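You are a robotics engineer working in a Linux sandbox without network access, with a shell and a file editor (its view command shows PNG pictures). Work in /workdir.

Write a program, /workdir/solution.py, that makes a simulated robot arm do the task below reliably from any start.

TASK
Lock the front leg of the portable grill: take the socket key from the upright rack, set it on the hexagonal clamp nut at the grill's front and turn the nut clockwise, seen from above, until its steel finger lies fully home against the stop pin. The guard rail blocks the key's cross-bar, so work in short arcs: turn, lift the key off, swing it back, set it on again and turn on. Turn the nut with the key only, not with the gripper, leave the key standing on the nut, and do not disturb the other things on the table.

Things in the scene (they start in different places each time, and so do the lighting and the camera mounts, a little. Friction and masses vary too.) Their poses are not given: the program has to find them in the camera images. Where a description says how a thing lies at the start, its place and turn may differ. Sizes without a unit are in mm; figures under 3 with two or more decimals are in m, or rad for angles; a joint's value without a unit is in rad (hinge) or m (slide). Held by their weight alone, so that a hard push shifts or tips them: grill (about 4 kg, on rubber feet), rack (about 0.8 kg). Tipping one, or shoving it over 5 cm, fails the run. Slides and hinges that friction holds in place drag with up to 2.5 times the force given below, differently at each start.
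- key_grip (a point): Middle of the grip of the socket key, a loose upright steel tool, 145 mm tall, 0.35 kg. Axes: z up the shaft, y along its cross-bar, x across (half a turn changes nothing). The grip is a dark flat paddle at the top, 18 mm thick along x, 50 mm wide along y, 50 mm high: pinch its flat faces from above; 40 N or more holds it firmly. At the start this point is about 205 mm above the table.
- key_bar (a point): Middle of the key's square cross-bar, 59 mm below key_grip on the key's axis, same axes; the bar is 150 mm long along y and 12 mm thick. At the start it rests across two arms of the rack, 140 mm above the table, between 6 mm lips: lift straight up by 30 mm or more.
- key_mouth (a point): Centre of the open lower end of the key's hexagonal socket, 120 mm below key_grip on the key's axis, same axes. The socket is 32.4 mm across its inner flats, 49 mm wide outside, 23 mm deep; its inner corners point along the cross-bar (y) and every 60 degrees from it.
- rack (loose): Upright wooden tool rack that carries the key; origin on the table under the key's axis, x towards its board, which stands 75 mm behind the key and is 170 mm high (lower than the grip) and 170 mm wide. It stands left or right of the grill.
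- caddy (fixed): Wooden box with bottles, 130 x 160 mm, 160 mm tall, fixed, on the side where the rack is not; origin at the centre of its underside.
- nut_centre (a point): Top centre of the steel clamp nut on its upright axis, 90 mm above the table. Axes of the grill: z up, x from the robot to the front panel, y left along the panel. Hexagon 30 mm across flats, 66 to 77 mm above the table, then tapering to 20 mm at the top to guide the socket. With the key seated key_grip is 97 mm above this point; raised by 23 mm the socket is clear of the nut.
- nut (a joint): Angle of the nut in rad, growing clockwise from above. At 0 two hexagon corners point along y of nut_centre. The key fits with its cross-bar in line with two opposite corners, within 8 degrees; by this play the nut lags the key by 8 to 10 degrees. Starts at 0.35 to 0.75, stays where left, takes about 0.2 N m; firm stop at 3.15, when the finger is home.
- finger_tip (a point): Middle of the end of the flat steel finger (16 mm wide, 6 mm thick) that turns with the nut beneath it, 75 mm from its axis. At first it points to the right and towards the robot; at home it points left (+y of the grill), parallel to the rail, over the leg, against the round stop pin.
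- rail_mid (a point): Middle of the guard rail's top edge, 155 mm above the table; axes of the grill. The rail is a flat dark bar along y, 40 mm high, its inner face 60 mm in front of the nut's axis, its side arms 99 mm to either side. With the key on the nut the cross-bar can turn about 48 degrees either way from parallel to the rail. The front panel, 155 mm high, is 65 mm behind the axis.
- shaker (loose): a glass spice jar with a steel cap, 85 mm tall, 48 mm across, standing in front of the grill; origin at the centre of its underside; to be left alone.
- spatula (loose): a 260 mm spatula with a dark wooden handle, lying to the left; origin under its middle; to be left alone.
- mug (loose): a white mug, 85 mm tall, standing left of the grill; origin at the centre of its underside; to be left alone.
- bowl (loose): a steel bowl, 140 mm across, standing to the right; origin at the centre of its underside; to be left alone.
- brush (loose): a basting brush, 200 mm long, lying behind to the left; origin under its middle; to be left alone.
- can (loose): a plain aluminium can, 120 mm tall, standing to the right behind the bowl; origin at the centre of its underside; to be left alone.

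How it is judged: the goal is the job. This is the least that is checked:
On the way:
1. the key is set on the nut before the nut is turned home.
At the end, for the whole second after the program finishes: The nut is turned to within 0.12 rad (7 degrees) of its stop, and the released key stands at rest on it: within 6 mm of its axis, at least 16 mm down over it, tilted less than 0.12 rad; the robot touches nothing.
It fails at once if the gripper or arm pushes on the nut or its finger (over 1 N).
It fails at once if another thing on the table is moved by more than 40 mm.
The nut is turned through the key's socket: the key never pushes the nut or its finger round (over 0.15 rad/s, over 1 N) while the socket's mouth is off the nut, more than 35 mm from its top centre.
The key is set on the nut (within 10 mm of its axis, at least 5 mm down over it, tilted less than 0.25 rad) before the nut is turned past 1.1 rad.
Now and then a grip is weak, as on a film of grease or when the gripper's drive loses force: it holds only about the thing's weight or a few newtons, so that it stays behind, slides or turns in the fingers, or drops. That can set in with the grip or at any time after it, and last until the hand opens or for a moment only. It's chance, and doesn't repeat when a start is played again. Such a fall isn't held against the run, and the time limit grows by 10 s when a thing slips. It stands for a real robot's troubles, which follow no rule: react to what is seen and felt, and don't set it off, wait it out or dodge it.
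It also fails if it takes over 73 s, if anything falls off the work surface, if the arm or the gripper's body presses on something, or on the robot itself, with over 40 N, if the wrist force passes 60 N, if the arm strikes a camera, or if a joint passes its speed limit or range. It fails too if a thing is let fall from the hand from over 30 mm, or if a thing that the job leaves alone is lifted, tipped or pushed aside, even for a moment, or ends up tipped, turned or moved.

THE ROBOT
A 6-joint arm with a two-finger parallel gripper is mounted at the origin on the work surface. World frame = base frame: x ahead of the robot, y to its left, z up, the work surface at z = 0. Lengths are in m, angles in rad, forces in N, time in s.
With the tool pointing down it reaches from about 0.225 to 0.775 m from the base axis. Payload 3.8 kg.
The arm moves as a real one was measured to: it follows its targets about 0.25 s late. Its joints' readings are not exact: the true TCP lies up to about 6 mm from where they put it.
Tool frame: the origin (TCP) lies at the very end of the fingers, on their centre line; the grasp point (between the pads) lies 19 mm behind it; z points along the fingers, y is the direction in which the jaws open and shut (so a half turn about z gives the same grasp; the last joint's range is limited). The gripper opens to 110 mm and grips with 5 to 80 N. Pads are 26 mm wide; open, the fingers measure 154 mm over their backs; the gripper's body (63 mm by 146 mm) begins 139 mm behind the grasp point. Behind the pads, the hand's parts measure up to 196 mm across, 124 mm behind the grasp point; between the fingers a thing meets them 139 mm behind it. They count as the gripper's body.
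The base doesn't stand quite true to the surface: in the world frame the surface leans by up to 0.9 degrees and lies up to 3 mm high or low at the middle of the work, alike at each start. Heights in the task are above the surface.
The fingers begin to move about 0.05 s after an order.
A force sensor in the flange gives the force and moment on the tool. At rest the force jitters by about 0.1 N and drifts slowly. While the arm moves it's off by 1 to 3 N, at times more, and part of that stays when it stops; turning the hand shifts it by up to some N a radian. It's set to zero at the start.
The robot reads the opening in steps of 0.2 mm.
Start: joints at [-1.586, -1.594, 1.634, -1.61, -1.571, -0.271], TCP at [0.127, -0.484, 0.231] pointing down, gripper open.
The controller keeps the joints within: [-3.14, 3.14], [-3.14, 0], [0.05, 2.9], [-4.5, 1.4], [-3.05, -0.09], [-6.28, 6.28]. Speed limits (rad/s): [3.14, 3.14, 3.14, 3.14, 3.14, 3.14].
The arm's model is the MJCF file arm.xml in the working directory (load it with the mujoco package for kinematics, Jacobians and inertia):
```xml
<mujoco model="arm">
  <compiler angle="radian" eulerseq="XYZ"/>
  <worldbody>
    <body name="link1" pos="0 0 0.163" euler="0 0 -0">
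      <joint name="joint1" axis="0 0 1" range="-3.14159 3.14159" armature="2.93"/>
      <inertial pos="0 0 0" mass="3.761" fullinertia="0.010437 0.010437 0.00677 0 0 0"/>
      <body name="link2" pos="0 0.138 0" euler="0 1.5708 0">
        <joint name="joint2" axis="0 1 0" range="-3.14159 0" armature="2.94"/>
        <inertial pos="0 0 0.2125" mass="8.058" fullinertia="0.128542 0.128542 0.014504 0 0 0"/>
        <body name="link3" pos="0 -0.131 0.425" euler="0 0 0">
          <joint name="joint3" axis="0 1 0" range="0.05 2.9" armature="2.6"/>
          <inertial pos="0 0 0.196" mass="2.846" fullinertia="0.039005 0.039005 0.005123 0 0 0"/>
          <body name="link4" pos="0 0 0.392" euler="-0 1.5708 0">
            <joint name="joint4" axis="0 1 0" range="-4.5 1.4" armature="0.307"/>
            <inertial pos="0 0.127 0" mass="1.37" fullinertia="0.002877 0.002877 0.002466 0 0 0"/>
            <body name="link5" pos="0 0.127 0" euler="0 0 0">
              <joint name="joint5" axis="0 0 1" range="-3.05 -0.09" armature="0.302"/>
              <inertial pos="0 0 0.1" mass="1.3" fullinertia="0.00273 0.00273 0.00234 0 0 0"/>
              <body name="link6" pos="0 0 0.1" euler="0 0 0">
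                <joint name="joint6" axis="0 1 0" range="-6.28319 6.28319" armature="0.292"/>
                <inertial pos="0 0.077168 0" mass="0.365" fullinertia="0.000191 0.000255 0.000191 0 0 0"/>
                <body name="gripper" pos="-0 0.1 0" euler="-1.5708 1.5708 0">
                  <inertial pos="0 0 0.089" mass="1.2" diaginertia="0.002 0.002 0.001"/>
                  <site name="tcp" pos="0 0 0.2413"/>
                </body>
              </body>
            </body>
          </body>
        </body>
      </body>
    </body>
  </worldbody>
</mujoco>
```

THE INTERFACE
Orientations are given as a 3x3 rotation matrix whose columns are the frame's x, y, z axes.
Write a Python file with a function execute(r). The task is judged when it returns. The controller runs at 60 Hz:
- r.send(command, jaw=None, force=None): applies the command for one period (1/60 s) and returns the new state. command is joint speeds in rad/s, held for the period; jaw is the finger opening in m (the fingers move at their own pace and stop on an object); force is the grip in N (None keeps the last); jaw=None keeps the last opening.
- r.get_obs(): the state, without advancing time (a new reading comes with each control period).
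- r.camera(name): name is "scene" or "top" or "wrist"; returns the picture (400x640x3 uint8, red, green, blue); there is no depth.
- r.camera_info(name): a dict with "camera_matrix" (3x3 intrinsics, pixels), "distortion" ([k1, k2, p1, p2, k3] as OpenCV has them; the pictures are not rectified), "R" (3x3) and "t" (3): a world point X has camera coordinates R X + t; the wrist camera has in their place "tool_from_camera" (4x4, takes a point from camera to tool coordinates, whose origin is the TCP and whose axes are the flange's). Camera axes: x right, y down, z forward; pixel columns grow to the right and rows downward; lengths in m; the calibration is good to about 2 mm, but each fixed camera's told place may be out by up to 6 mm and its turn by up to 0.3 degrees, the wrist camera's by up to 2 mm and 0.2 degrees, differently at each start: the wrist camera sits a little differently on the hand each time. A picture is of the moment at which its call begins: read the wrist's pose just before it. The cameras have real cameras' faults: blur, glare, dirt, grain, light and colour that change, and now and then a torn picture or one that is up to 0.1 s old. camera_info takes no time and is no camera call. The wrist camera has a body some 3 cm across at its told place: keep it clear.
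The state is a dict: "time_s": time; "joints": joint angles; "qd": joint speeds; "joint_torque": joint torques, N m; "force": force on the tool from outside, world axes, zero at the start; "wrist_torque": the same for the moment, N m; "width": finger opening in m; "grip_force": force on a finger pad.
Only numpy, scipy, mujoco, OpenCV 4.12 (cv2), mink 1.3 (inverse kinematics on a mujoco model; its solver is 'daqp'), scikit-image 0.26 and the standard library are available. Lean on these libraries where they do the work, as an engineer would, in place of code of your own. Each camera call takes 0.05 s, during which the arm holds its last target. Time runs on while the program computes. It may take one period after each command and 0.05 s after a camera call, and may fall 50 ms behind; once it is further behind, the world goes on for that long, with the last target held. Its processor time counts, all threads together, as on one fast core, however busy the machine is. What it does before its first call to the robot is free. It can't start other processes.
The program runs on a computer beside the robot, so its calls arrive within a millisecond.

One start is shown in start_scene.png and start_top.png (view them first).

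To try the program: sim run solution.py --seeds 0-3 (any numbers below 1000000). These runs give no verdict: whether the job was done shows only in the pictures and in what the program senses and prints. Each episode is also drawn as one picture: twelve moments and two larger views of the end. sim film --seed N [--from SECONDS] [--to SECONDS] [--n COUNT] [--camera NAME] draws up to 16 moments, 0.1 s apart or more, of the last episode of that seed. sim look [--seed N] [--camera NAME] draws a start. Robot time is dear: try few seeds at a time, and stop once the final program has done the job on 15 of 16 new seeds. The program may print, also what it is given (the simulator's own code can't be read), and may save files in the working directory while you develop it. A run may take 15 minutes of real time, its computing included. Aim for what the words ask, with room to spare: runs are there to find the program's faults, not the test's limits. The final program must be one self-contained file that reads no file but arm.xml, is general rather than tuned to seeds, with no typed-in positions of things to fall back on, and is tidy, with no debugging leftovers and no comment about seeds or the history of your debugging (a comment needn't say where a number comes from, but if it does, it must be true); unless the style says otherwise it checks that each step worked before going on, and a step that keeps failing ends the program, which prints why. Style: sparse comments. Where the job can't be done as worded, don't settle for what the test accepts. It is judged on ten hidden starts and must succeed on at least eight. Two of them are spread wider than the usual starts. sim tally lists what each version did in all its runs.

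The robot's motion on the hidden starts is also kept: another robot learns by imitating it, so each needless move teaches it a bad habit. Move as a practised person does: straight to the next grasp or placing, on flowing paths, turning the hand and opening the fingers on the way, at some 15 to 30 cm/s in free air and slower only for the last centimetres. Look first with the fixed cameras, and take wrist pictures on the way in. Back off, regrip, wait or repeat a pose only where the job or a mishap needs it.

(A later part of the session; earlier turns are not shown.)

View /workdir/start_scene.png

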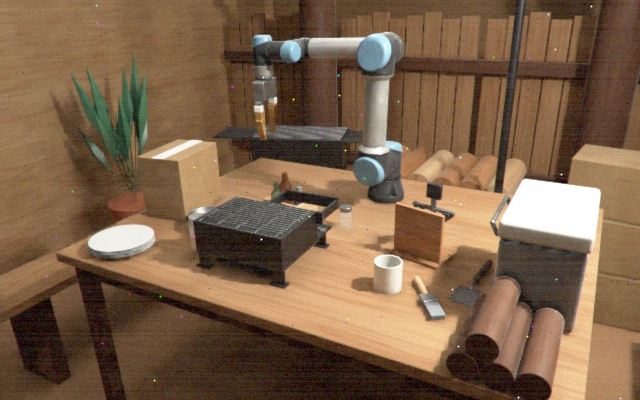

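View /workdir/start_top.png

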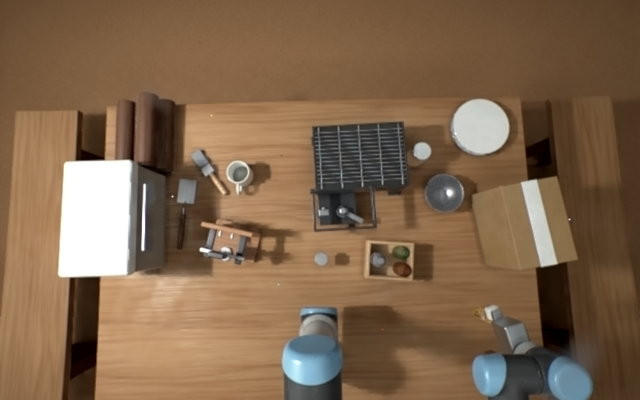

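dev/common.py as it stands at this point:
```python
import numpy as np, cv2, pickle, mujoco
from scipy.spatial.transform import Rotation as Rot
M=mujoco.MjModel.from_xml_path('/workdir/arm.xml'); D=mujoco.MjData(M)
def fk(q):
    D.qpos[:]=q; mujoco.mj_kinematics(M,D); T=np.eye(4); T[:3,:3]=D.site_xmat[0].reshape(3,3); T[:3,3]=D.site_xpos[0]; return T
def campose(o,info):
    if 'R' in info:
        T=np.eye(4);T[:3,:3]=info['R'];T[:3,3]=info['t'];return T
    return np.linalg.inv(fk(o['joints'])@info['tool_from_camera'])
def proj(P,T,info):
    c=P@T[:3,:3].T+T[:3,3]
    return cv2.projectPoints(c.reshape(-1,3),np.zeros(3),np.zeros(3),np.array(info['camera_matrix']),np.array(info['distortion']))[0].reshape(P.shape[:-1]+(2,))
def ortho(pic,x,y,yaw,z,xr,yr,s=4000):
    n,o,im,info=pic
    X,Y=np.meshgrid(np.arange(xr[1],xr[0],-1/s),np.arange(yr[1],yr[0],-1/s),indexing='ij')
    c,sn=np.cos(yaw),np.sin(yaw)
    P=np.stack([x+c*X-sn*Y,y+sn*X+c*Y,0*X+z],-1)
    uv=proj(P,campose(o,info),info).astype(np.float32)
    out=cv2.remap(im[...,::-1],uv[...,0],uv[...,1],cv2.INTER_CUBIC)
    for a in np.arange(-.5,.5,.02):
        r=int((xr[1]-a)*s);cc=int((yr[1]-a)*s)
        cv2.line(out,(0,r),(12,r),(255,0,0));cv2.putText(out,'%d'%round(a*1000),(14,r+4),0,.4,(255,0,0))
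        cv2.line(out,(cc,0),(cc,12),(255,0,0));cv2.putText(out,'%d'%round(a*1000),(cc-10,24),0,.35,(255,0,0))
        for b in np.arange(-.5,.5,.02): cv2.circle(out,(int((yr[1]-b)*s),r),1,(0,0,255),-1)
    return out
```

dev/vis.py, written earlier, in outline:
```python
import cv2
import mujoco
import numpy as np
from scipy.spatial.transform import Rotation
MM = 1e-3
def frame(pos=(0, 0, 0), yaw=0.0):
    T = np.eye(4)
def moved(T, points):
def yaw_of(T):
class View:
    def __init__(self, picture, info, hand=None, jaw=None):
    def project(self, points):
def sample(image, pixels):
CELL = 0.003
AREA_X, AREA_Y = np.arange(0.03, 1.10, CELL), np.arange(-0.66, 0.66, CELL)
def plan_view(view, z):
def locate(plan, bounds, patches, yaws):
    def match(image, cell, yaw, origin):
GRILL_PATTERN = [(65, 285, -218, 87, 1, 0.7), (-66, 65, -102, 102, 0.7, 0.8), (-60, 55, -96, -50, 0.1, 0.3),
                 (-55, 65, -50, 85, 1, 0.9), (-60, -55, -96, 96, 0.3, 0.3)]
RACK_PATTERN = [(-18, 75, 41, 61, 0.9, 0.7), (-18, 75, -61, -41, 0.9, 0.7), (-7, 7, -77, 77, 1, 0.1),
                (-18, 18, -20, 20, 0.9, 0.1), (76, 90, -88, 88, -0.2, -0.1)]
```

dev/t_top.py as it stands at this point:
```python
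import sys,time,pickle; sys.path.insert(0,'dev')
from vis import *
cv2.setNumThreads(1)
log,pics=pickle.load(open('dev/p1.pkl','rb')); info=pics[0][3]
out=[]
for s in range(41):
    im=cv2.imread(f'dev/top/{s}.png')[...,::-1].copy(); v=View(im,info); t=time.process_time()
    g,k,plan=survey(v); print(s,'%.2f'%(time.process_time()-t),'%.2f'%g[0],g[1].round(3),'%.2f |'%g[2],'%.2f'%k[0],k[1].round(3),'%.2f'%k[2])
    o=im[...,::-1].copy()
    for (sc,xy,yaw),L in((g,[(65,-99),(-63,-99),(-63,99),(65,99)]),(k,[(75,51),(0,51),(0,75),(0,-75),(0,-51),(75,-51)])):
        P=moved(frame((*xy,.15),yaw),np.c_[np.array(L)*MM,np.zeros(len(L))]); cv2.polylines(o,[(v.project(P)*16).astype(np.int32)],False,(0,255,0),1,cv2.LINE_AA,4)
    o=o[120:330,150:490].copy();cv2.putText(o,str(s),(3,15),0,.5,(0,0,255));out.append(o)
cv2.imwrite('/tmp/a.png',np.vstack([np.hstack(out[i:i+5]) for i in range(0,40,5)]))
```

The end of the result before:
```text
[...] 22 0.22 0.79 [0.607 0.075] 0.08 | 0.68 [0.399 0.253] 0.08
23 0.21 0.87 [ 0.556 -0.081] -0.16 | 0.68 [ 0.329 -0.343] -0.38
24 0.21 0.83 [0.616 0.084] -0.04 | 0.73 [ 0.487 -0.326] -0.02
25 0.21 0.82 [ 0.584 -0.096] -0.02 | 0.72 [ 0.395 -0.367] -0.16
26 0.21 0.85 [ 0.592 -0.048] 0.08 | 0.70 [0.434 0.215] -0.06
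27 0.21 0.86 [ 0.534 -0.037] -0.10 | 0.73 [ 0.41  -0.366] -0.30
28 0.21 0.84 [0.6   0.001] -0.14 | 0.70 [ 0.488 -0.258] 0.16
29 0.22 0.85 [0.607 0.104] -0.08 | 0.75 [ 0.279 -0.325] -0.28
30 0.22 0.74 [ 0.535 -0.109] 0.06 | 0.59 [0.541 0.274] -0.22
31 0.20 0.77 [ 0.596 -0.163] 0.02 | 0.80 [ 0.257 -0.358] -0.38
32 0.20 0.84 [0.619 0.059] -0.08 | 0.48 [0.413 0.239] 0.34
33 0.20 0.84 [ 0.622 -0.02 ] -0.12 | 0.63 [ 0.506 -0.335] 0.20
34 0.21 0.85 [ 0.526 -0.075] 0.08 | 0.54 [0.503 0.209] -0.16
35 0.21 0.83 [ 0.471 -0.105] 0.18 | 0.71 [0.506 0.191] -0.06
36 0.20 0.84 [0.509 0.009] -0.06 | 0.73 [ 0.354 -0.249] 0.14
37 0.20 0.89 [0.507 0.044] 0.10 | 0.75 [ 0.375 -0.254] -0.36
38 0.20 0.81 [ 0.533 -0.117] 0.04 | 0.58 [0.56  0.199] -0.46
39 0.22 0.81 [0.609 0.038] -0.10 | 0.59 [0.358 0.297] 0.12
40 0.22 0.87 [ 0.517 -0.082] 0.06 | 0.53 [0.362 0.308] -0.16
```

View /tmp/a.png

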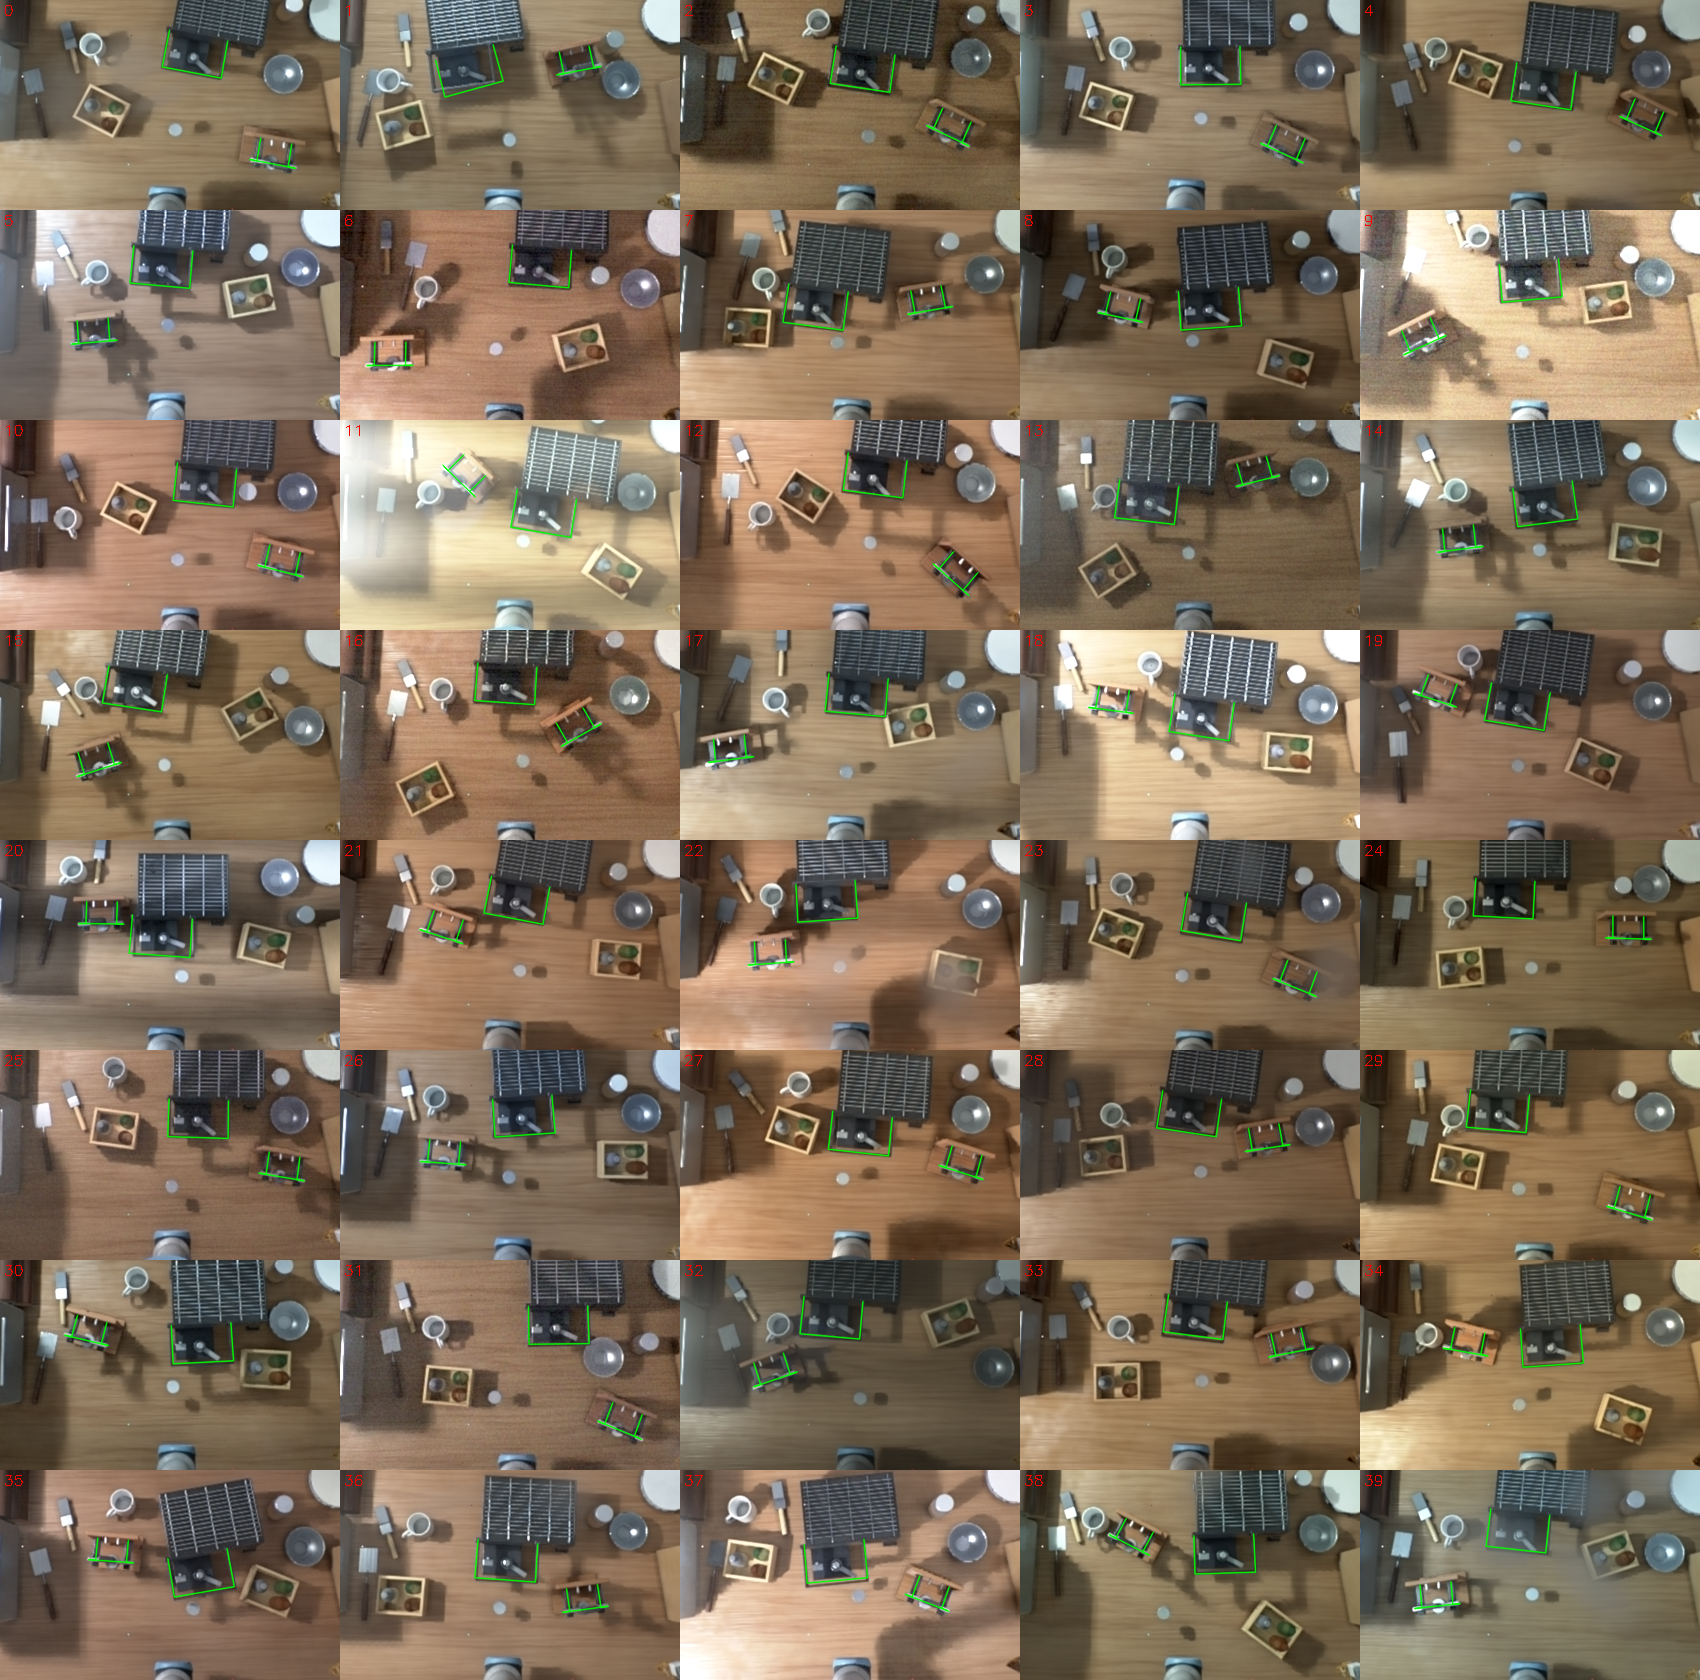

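```bash
cd /workdir; cat >> dev/vis.py <<'E'


from itertools import product
from scipy.spatial import ConvexHull


def box(x0, x1, y0, y1, z0, z1):
    return np.array(list(product((x0, x1), (y0, y1), (z0, z1))), float)


def drum(radius, z0, z1, x=0, y=0, sides=12):
    a = 2 * np.pi * np.arange(sides) / sides
    return np.array([(x + radius * np.sin(t), y + radius * np.cos(t), z) for t in a for z in (z0, z1)])


class Shape:
    """Convex parts, each (corners in mm, spacing of its edge points in mm, whether it outshines its ground)."""

    def __init__(self, parts):
        rows, planes = [], []
        for index, (corners, spacing, bright) in enumerate(parts):
            hull = ConvexHull(corners * MM)
            faces = np.unique(hull.equations.round(6), axis=0)
            planes.append(faces)
            for i, j in product(range(len(hull.simplices)), range(3)):
                k = hull.neighbors[i, j]
                n1, n2 = hull.equations[i, :3], hull.equations[k, :3]
                if spacing and k > i and n1 @ n2 < 0.999:
                    a, b = hull.points[np.delete(hull.simplices[i], j)]
                    length = np.linalg.norm(b - a)
                    count = max(round(length / (spacing * MM)), 3 if spacing < 8 else int(length > 0.005))
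                    rows += [np.r_[a + (b - a) * (s + 0.5) / count, (b - a) / length, n1, n2, bright, index]
                             for s in range(count)]
        rows = np.array(rows).reshape(-1, 14)
        self.points, self.along, self.face1, self.face2 = np.split(rows[:, :12], 4, axis=1)
        self.bright, self.part = rows[:, 12] > 0, rows[:, 13].astype(int)
        self.planes = np.vstack(planes)
        self.starts = np.cumsum([0] + [len(p) for p in planes[:-1]])

    def hides(self, points, eye, margin):
        normal, offset = self.planes[:, :3], self.planes[:, 3:] - margin
        height, rate = normal @ points.T + offset, normal @ (eye - points).T
        t = -height / np.where(np.abs(rate) < 1e-9, 1e-9, rate)
        enter = np.maximum.reduceat(np.where(rate <= -1e-9, t, 0), self.starts)
        leave = np.minimum.reduceat(np.where(rate > -1e-9, t, 1), self.starts)
        return (np.maximum(enter, 0) < leave).any(0)

    def outline(self, view, pose, others):
        """Indices of the edge points that lie on a visible silhouette."""
        eye = moved(np.linalg.inv(pose), view.eye)
        ray = eye - self.points
        seen = np.flatnonzero((self.face1 * ray).sum(1) * (self.face2 * ray).sum(1) < 0)
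        u, v = view.project(moved(pose, self.points[seen])).T
        seen = seen[(u > 8) & (u < 632) & (v > 8) & (v < (392 if view.hand is None else 325))]
        seen = seen[~self.hides(self.points[seen], eye, -0.0002)]
        for shape, where in list(others) + view.fingers():
            local = np.linalg.inv(where)
            seen = seen[~shape.hides(moved(local @ pose, self.points[seen]), moved(local, view.eye), 0.002)]
        return seen


def fingers(self):
    if self.hand is None:
        return []
    return [(JAW, self.hand @ frame(yaw=yaw) @ frame((0, self.jaw / 2, 0))) for yaw in (0, np.pi)]
View.fingers = fingers

JAW = Shape([(np.vstack([box(-11, 11, 0, 2, -1, 0), box(-13, 13, 0, 35, -81, -80), box(-14, 14, 0, 45, -130, -125)]), 0, 0)])
KEY_PARTS = [(box(-9, 9, -25, 25, -25, 25), 4, 0), (box(-6, 6, -75, 75, -65, -53), 4, 0),
             (drum(24.5, -120, -92), 5, 0), (drum(8, -92, -25, sides=6), 0, 0)]
KEY = Shape(KEY_PARTS)
RACKED_KEY = Shape(KEY_PARTS + [(box(-20, 75, y - 9, y + 9, -77, -65), 9, 0) for y in (-50, 50)]
                   + [(box(75, 87, -85, 85, -195, -35), 14, 0)])
GRILL_PARTS = [(box(-66, -60, -102, 102, 25, 65), 9, 0), (box(-66, 65, 96, 102, 25, 65), 9, 0),
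               (box(-66, 65, -102, -96, 25, 65), 9, 0), (box(65, 285, -217, 86, -40, 65), 14, 0),
               (box(-44, 65, -51, 84, -46, -40), 9, 0), (drum(22, -34, -24), 12, 1), (drum(11.5, -13, 0), 0, 0)]
GRILL_PARTS += [(box(70, 280, y - 2, y + 2, 65.5, 67), 25, 1) for y in 68 - 67.3 * np.arange(5)]
GRILL = Shape(GRILL_PARTS)
GRATED_GRILL = Shape(GRILL_PARTS + [(box(x - 2, x + 2, -213, 83, 69, 70), 50, 1) for x in 90 + 14.3 * np.arange(6)])
FINGER = Shape([(box(-8, 8, -75, -24, -32, -26), 3, 1)])


def nudged(pose, step):
    T = np.eye(4)
    T[:3, :3], T[:3, 3] = Rotation.from_rotvec(step[3:]).as_matrix(), step[:3]
    return pose @ T


def edge_profiles(view, shape, pose, seen, reach):
    """Edge strength across each outline point, and that point's motion in pixels per change of pose."""
    p = shape.points[seen]
    pixel = view.project(moved(pose, p))
    flow = (view.project(moved(pose, p[:, None] + 1e-4 * np.eye(3))) - pixel[:, None]) / 1e-4
    along = np.einsum("ni,nij->nj", shape.along[seen], flow)
    normal = along[:, ::-1] * [1, -1] / np.linalg.norm(along, axis=1, keepdims=True)
    shift = np.einsum("nij,nj->ni", flow, normal)
    outward = np.sign((shift * (shape.face1 + shape.face2)[seen]).sum(1))[:, None]
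    normal, shift = normal * outward, shift * outward
    line = pixel[:, None] + np.arange(-reach - 1, reach + 2)[:, None] * normal[:, None]
    side = normal[:, None, ::-1] * [1, -1]
    colour = sum(sample(view.smooth, line + s * side) for s in (-1, 0, 1)) / 3
    change = colour[:, :-2] - colour[:, 2:]
    strength = np.linalg.norm(change, axis=2)
    strength[shape.bright[seen, None] & (change[..., 2] < 0)] = 0
    return strength / (strength + 40), np.hstack([shift, np.cross(p, shift)])


def search(view, shape, pose, grid, others=()):
    """The pose, among steps on a grid {axis: values}, whose outline lies on the most edges; with its score."""
    seen = shape.outline(view, pose, others)
    if len(seen) < 8:
        return pose, 0.0
    steps = np.stack(np.meshgrid(*[grid.get(axis, [0.0]) for axis in range(6)]), -1).reshape(-1, 6)
    reach = 40
    strength, jacobian = edge_profiles(view, shape, pose, seen, reach)
    strength = cv2.GaussianBlur(strength, (5, 1), 0.9)
    index = np.clip(jacobian.astype(np.float32) @ steps.T.astype(np.float32) + reach + 0.5, 0, 2 * reach).astype(np.intp)
    scores = np.take_along_axis(strength, index, 1).mean(0)
    return nudged(pose, steps[scores.argmax()]), scores.max()


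def refine(view, shape, pose, freedom, others=(), prior=None):
    """Robust fit of the outline to the nearest edges; returns the pose and the share of points on an edge."""
    seen = shape.outline(view, pose, others)
    if len(seen) < 8:
        return pose, 0.0
    prior = pose if prior is None else prior
    stiffness = 1 / np.square(freedom)
    rows = np.arange(len(seen))
    for window in (3.0, 2.0, 1.5, 1.2):
        strength, jacobian = edge_profiles(view, shape, pose, seen, 6)
        left, mid, right = strength[:, :-2], strength[:, 1:-1], strength[:, 2:]
        peaks = mid * ((mid >= left) & (mid > right)) * np.exp(-0.5 * (np.arange(-5, 6) / window) ** 2)
        best = peaks.argmax(1)
        a, b, c = left[rows, best], mid[rows, best], right[rows, best]
        error = best - 5 + np.clip(0.5 * (a - c) / np.minimum(a - 2 * b + c, -1e-6), -0.5, 0.5)
        gap = np.linalg.inv(pose) @ prior
        pull = stiffness * np.r_[gap[:3, 3], Rotation.from_matrix(gap[:3, :3]).as_rotvec()]
        step = np.zeros(6)
        for _ in range(4):
            weight = (peaks[rows, best] > 0) * b / (1 + ((error - jacobian @ step) / (0.5 * window)) ** 2) ** 2
            weighted = jacobian.T * weight
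            step = np.linalg.solve(weighted @ jacobian + np.diag(stiffness), weighted @ error + pull)
        pose = nudged(pose, step)
    error = error - jacobian @ step
    view.last = (seen, error, b)
    return pose, float(np.mean((np.abs(error) < 1.2) & (b > 0.2)))


def span(half, count):
    return np.linspace(-half, half, count)

_init = View.__init__
def init(self, *a, **k):
    _init(self, *a, **k)
    self.smooth = (cv2.medianBlur(self.picture, 3) if self.hand is not None else self.picture).astype(np.float32)
View.__init__ = init
E
cat > dev/draw.py <<'E'
import cv2,numpy as np
def draw(V,v,items,crop=None,s=3):
    o=cv2.resize(v.picture[...,::-1],None,fx=s,fy=s,interpolation=cv2.INTER_CUBIC)
    for k,(sh,pose,oth) in enumerate(items):
        for u in v.project(V.moved(pose,sh.points[sh.outline(v,pose,oth)])):
            cv2.circle(o,tuple((((u+.5)*s-.5)*16).astype(int)),20,[(0,0,255),(0,200,0),(255,0,0)][k%3],-1,cv2.LINE_AA,4)
    if crop: a,b,c,d=crop;o=o[a*s:b*s,c*s:d*s].copy()
    return o
def sheet(ims,n,path):
    ims=ims+[0*ims[0]]*(-len(ims)%n); cv2.imwrite(path,np.vstack([np.hstack(ims[i:i+n]) for i in range(0,len(ims),n)]))
E
cat > dev/t_w.py <<'E'
import sys,time,pickle; sys.path.insert(0,'dev')
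from common import fk
import vis as V
from vis import *
from draw import *
np.set_printoptions(precision=1,suppress=True)
log,pics=pickle.load(open('dev/p1.pkl','rb'))
mk=lambda i:View(pics[i][2],pics[i][3],fk(pics[i][1]['joints']),pics[i][1]['width'])
def pr(T): return np.r_[T[:3,3]*1e3,Rotation.from_matrix(T[:3,:3]).as_euler('xyz',degrees=True)]
out=[]
for i in (2,3,4,5):
    v=mk(i);t=time.time();k0=frame((.276,-.336,.205),-.18)
    k,sc=search(v,RACKED_KEY,k0,{0:span(.018,19),1:span(.018,19),5:span(.12,7)})
    k,q=refine(v,KEY,k,[.01,.01,.005,.01,.01,.1]);print(i,sc,q,pr(k),time.time()-t)
    out.append(draw(V,v,[(RACKED_KEY,k,[])],(90,320,150,400)))
h=np.linalg.inv(v.hand)@k;print(pr(h))
sheet(out,2,'/tmp/a.png');out=[]
for i in (8,11,12,13):
    v=mk(i);t=time.time();k,q=refine(v,KEY,v.hand@h,[.003,.005,.005,.03,.01,.01]);print('held',q,pr(np.linalg.inv(v.hand)@k))
    g0=frame((.633,-.085,.09),-.18);o=[(KEY,k)]
    g,sc=search(v,GRILL,g0,{0:span(.018,19),1:span(.018,19),5:span(.06,5)},o)
    g,q=refine(v,GRATED_GRILL,g,[.01,.01,.005,.01,.01,.1],o);print(i,sc,q,pr(g),time.time()-t)
    f,sc=search(v,FINGER,g@frame(yaw=-.55),{5:span(.25,26)},o);f,q=refine(v,FINGER,f,[1e-5]*5+[.1],o);print('  finger',sc,q,pr(np.linalg.inv(g)@f))
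    out.append(draw(V,v,[(GRATED_GRILL,g,o),(KEY,k,[]),(FINGER,f,o)],(30,310,130,430)))
sheet(out,2,'/tmp/b.png')
E
OMP_NUM_THREADS=1 python dev/t_w.py
```

View /tmp/a.png

View /tmp/b.png

```text
2 0.3997208 0.7692307692307693 [ 276.8 -342.2  199.6   -0.    -0.4   -8.4] 0.017107725143432617
3 0.36301512 0.6783216783216783 [ 277.1 -342.1  199.2   -0.2   -1.    -9.2] 0.014500856399536133
4 0.3530454 0.6408450704225352 [ 276.8 -342.2  198.7   -0.1   -1.1   -9.1] 0.010208606719970703
5 0.3169862 0.4676258992805755 [ 277.5 -343.7  203.3    0.1   -0.4   -8.5] 0.009462118148803711
[  -1.2    3.7  -17.2 -179.9    0.4   90. ]
held 0.44565217391304346 [  -2.4    2.1  -18.2 -179.6    0.3   90.2]
8 0.40002427 0.7741935483870968 [637.  -85.9  90.7   0.4  -0.1  -9.5] 0.016824960708618164
  finger 0.5225689 0.7058823529411765 [ -0.    0.    0.   -0.    0.  -29.8]
held 0.44565217391304346 [  -2.6    1.5  -18.3 -178.9    0.2   90.2]
11 0.42155716 0.8326530612244898 [636.5 -86.4  90.5   0.2  -0.1  -9.6] 0.015285968780517578
  finger 0.4668478 0.7 [  0.   -0.   -0.    0.   -0.  -30.7]
held 0.5 [  -2.7    1.4  -18.1 -178.8    0.1   90.3]
12 0.39819476 0.7793427230046949 [636.1 -86.4  90.4   0.2  -0.1  -9.6] 0.016414880752563477
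  finger 0.47114116 0.72 [  0.   -0.   -0.    0.   -0.  -30.8]
held 0.6739130434782609 [  -2.6    0.8  -16.4 -178.6    0.3   90. ]
13 0.4016519 0.8341463414634146 [635.9 -86.6  90.5   0.2  -0.1  -9.6] 0.015322208404541016
  finger 0.4703468 0.7 [  0.   -0.   -0.    0.   -0.  -30.8]
```

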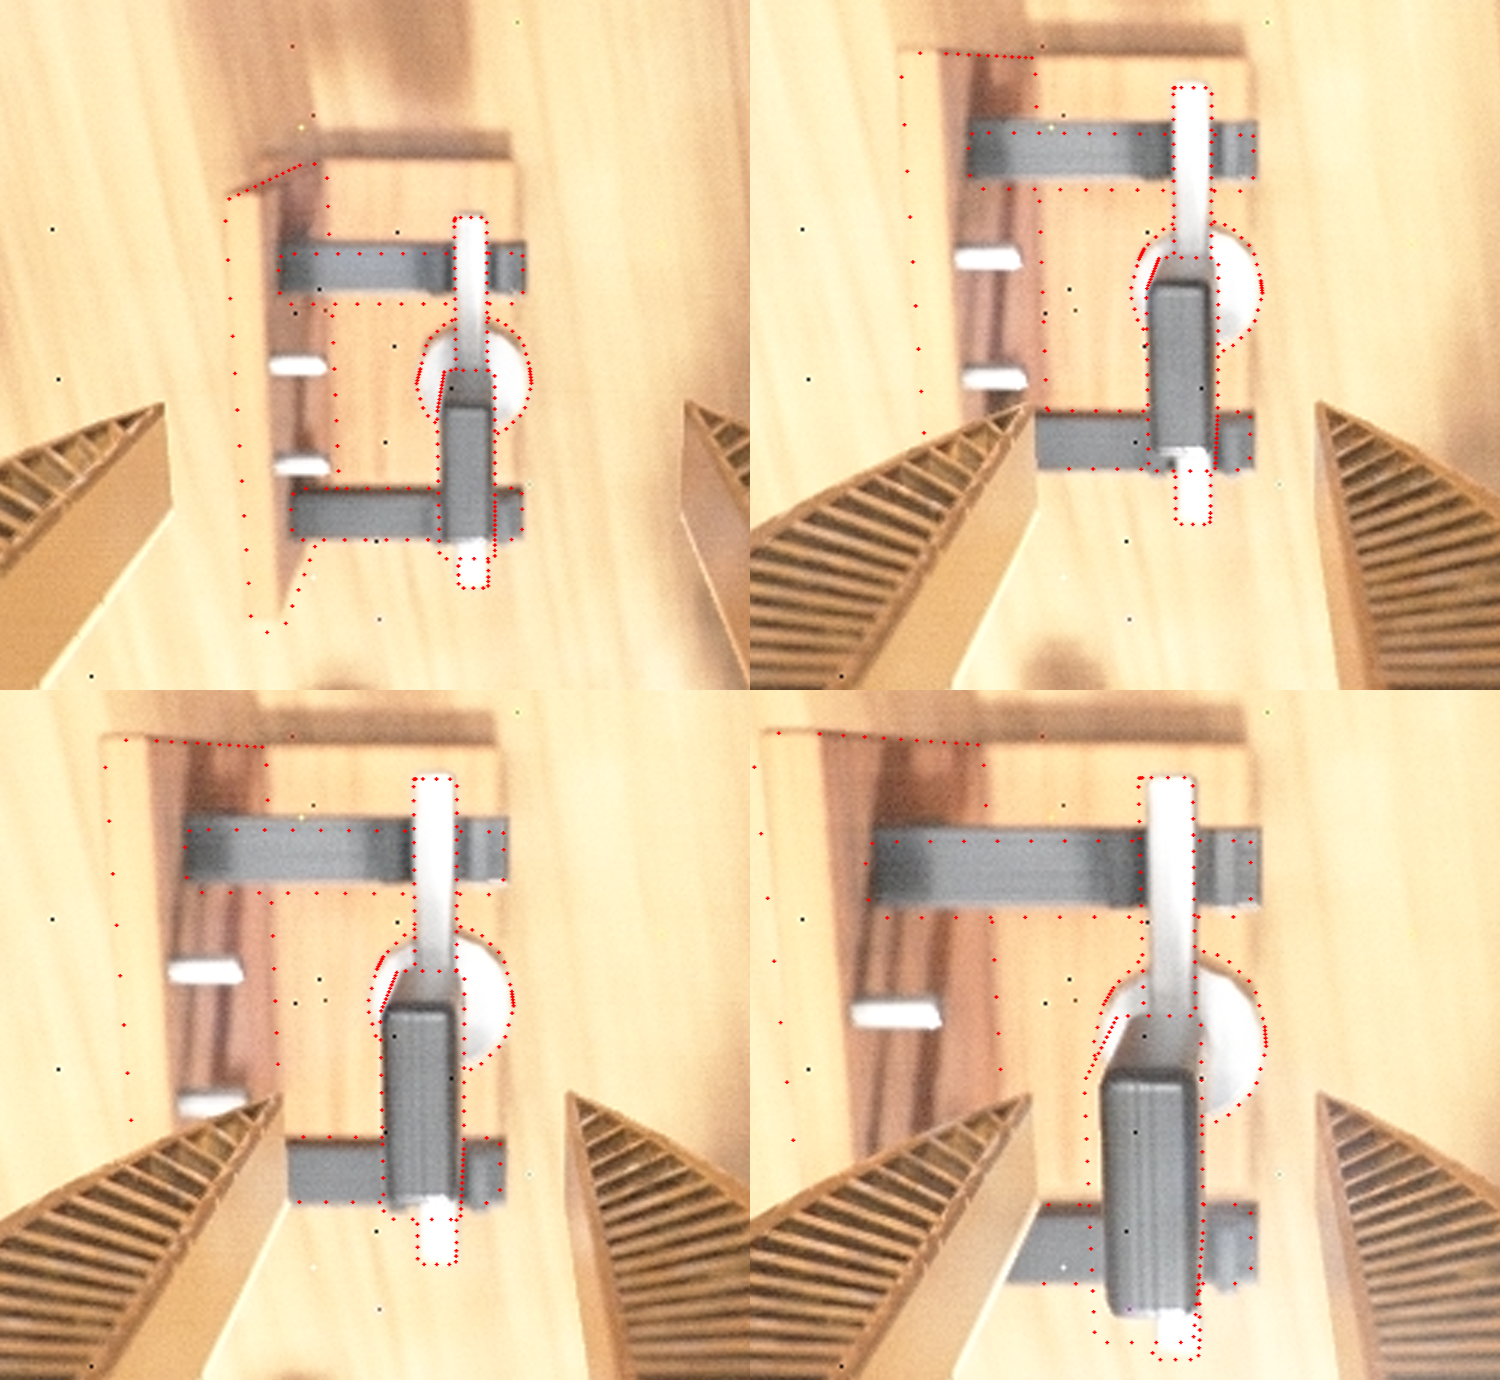

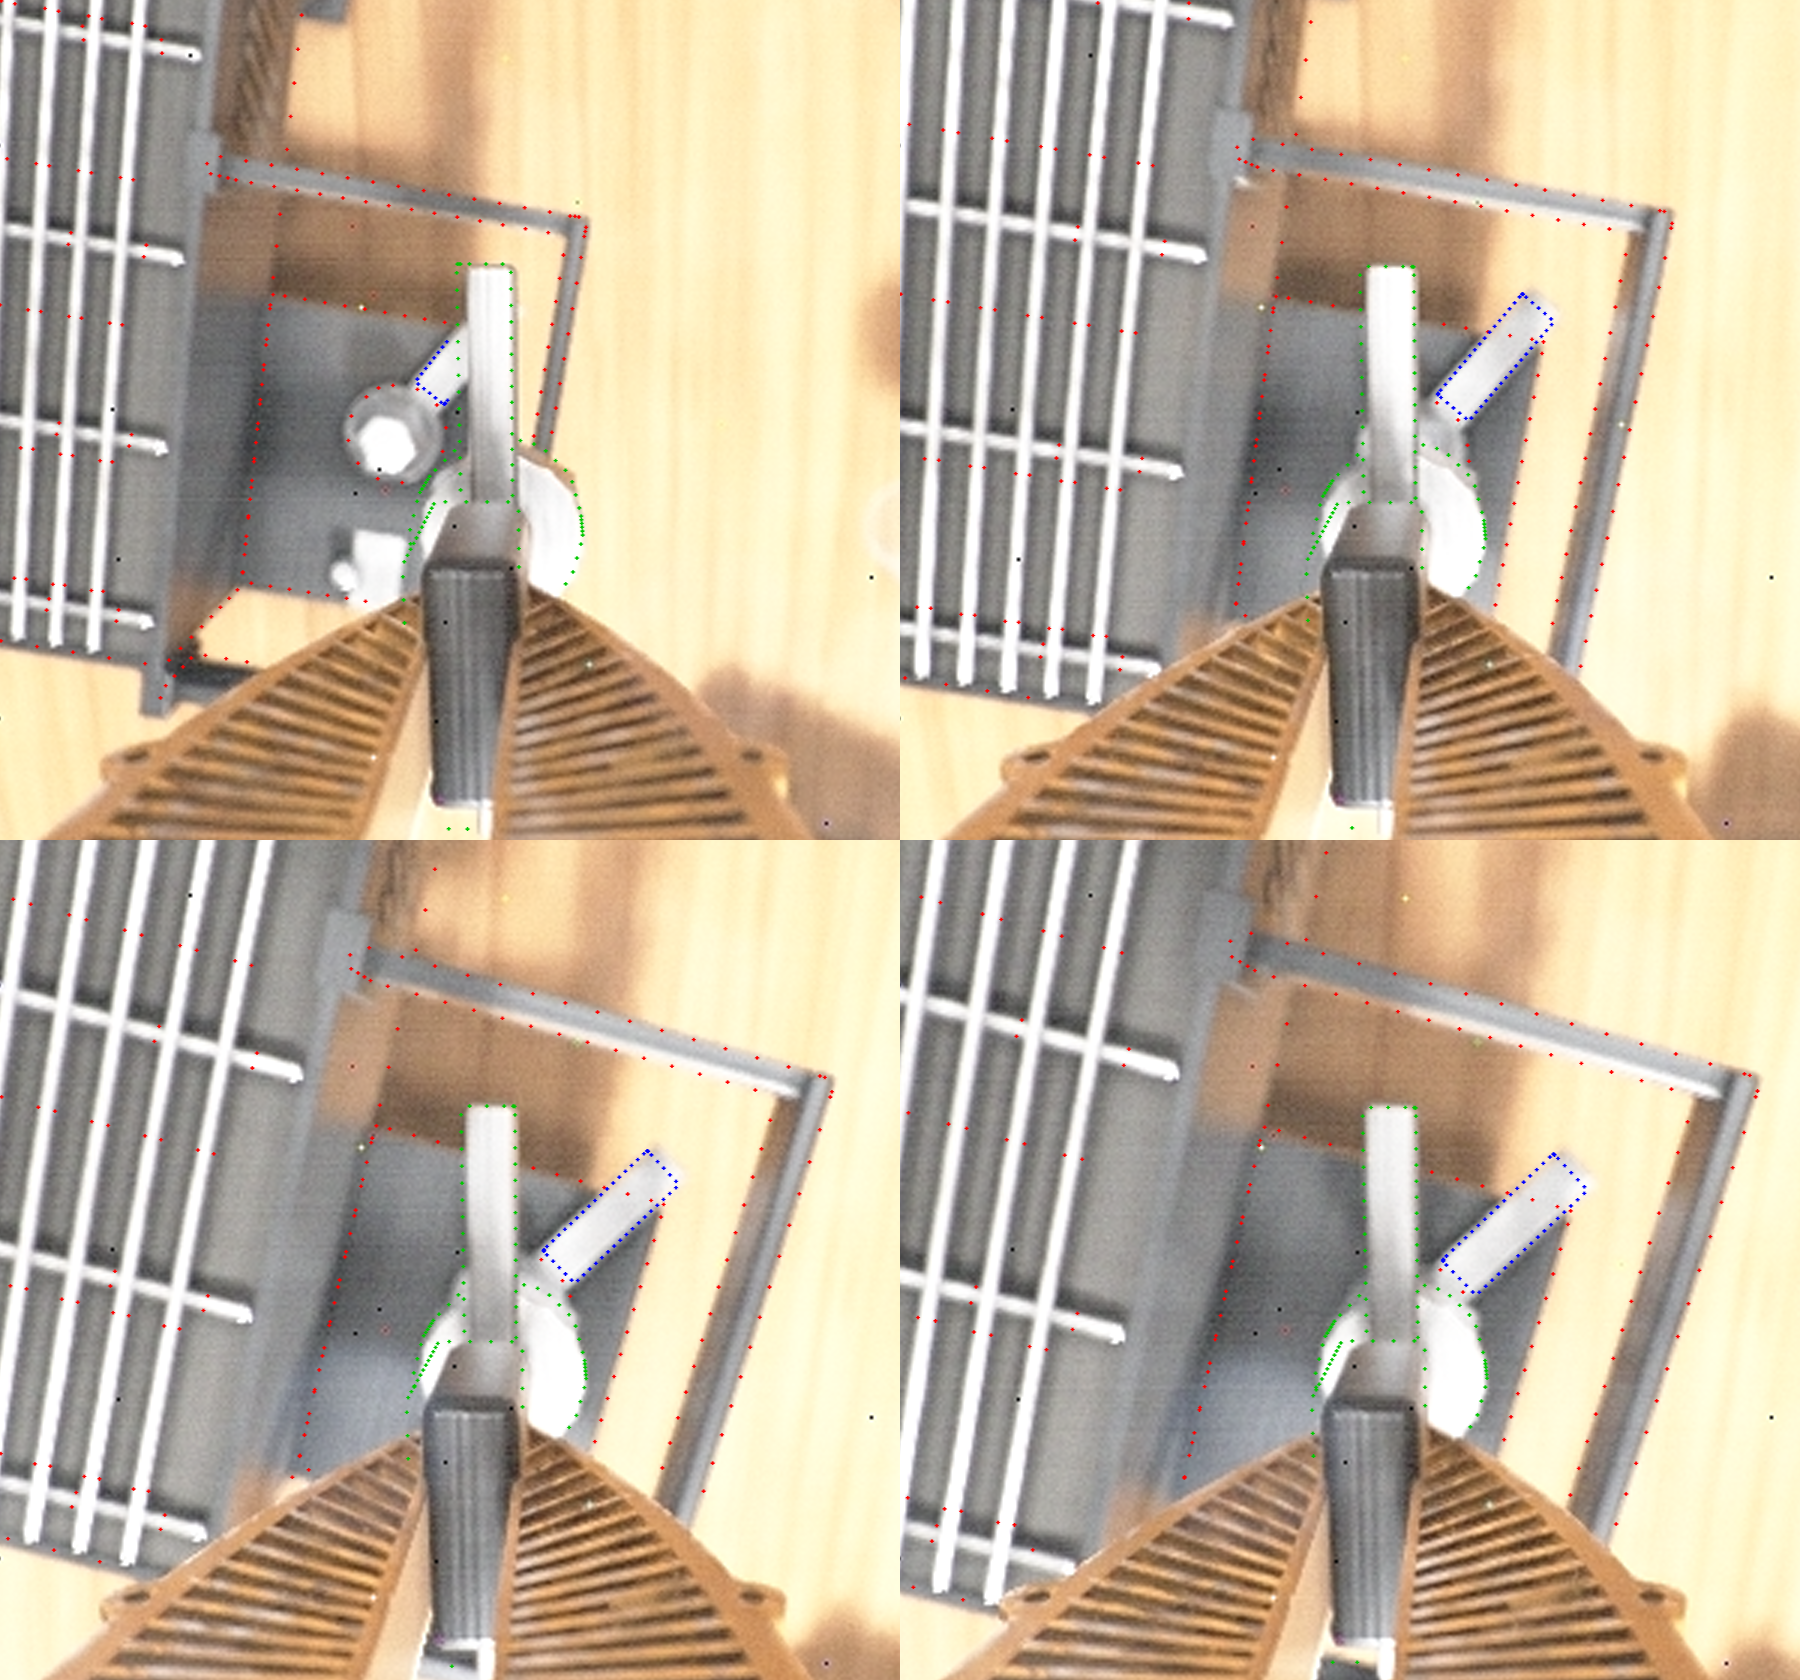

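```bash
cd /workdir; cat > dev/cal.py <<'E'
import sys,time,pickle; sys.path.insert(0,'dev')
from common import fk
import vis as V
from vis import *
from draw import *
from scipy.optimize import minimize
np.set_printoptions(precision=1,suppress=True)
log,pics=pickle.load(open('dev/p1.pkl','rb'))
mk=lambda i:View(pics[i][2],pics[i][3],fk(pics[i][1]['joints']),pics[i][1]['width'])
vs=[mk(i) for i in (2,3,4,5)]
def bev(hx,hy,z0,z1,b): return np.vstack([box(-hx,hx,-hy+b,hy-b,z0+b,z1-b),box(-hx+b,hx-b,-hy,hy,z0+b,z1-b),box(-hx+b,hx-b,-hy+b,hy-b,z0,z1)])
def model(p):
    return Shape([(box(-p[6],p[6],-p[7],p[7],p[8],p[9]),4,0),(box(-6,6,-75,75,-65,-53),4,0),(drum(p[10],-120,p[11]),5,0),(drum(8,-92,-25,sides=6),0,0)]+[(box(p[12],75,y-p[13],y+p[13],p[14],-65),9,0) for y in (p[15],p[16])])
def pose(p): return nudged(frame(p[:3]*MM,np.radians(p[3])),np.r_[0,0,0,np.radians(p[4:6]),0])
def cost(p):
    sh=model(p);T=pose(p);c=0
    for v in vs:
        seen=sh.outline(v,T,[]);s,_=edge_profiles(v,sh,T,seen,2);s=s/(1-s);s=s/(s+3);e=s@[.05,.25,.4,.25,.05]
        c+=sum(e[sh.part[seen]==k].mean() for k in np.unique(sh.part[seen]))
    return -c
p=np.array([277,-342.2,200,-8.8,0,0,8.3,23,-25,25,24,-92,-21,9,-77,-53.5,50.])
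for st in (1,.5,.25,.12):
    for it in range(6):
        c=cost(p);ch=0
        for i in range(len(p)):
            for sg in (1,-1):
                q=p.copy();q[i]+=sg*st*(.5 if i in(3,4,5) else 3 if i in (8,11,14) else 1);d=cost(q)
                if d<c:p,c,ch=q,d,1
        if not ch:break
    print(c,p)
sheet([draw(V,v,[(model(p),pose(p),[])],(110,310,220,350),6) for v in vs[1:]],3,'/tmp/a.png')
E
OMP_NUM_THREADS=1 python dev/cal.py
```

View /tmp/a.png

```text
-5.990949676723853 [ 277.  -343.2  201.    -8.8    0.    -1.     8.3   22.   -40.    23.
   23.   -89.   -22.     9.   -77.   -53.5   50. ]
-6.047761771579482 [ 277.  -343.2  201.    -8.8    0.    -0.8    8.3   21.5  -41.5   20.5
   22.5  -86.   -22.     9.5  -77.   -53.5   50. ]
-6.079490360228135 [ 277.  -343.4  201.2   -8.8    0.1   -0.8    8.3   21.5  -41.5   20.5
   22.5  -86.8  -22.     9.2  -77.8  -53.5   50. ]
-6.09481202805243 [ 277.  -343.6  201.1   -8.9    0.2   -0.8    8.3   21.5  -41.5   20.5
   22.5  -87.5  -22.     9.1  -78.5  -53.5   50.2]
```

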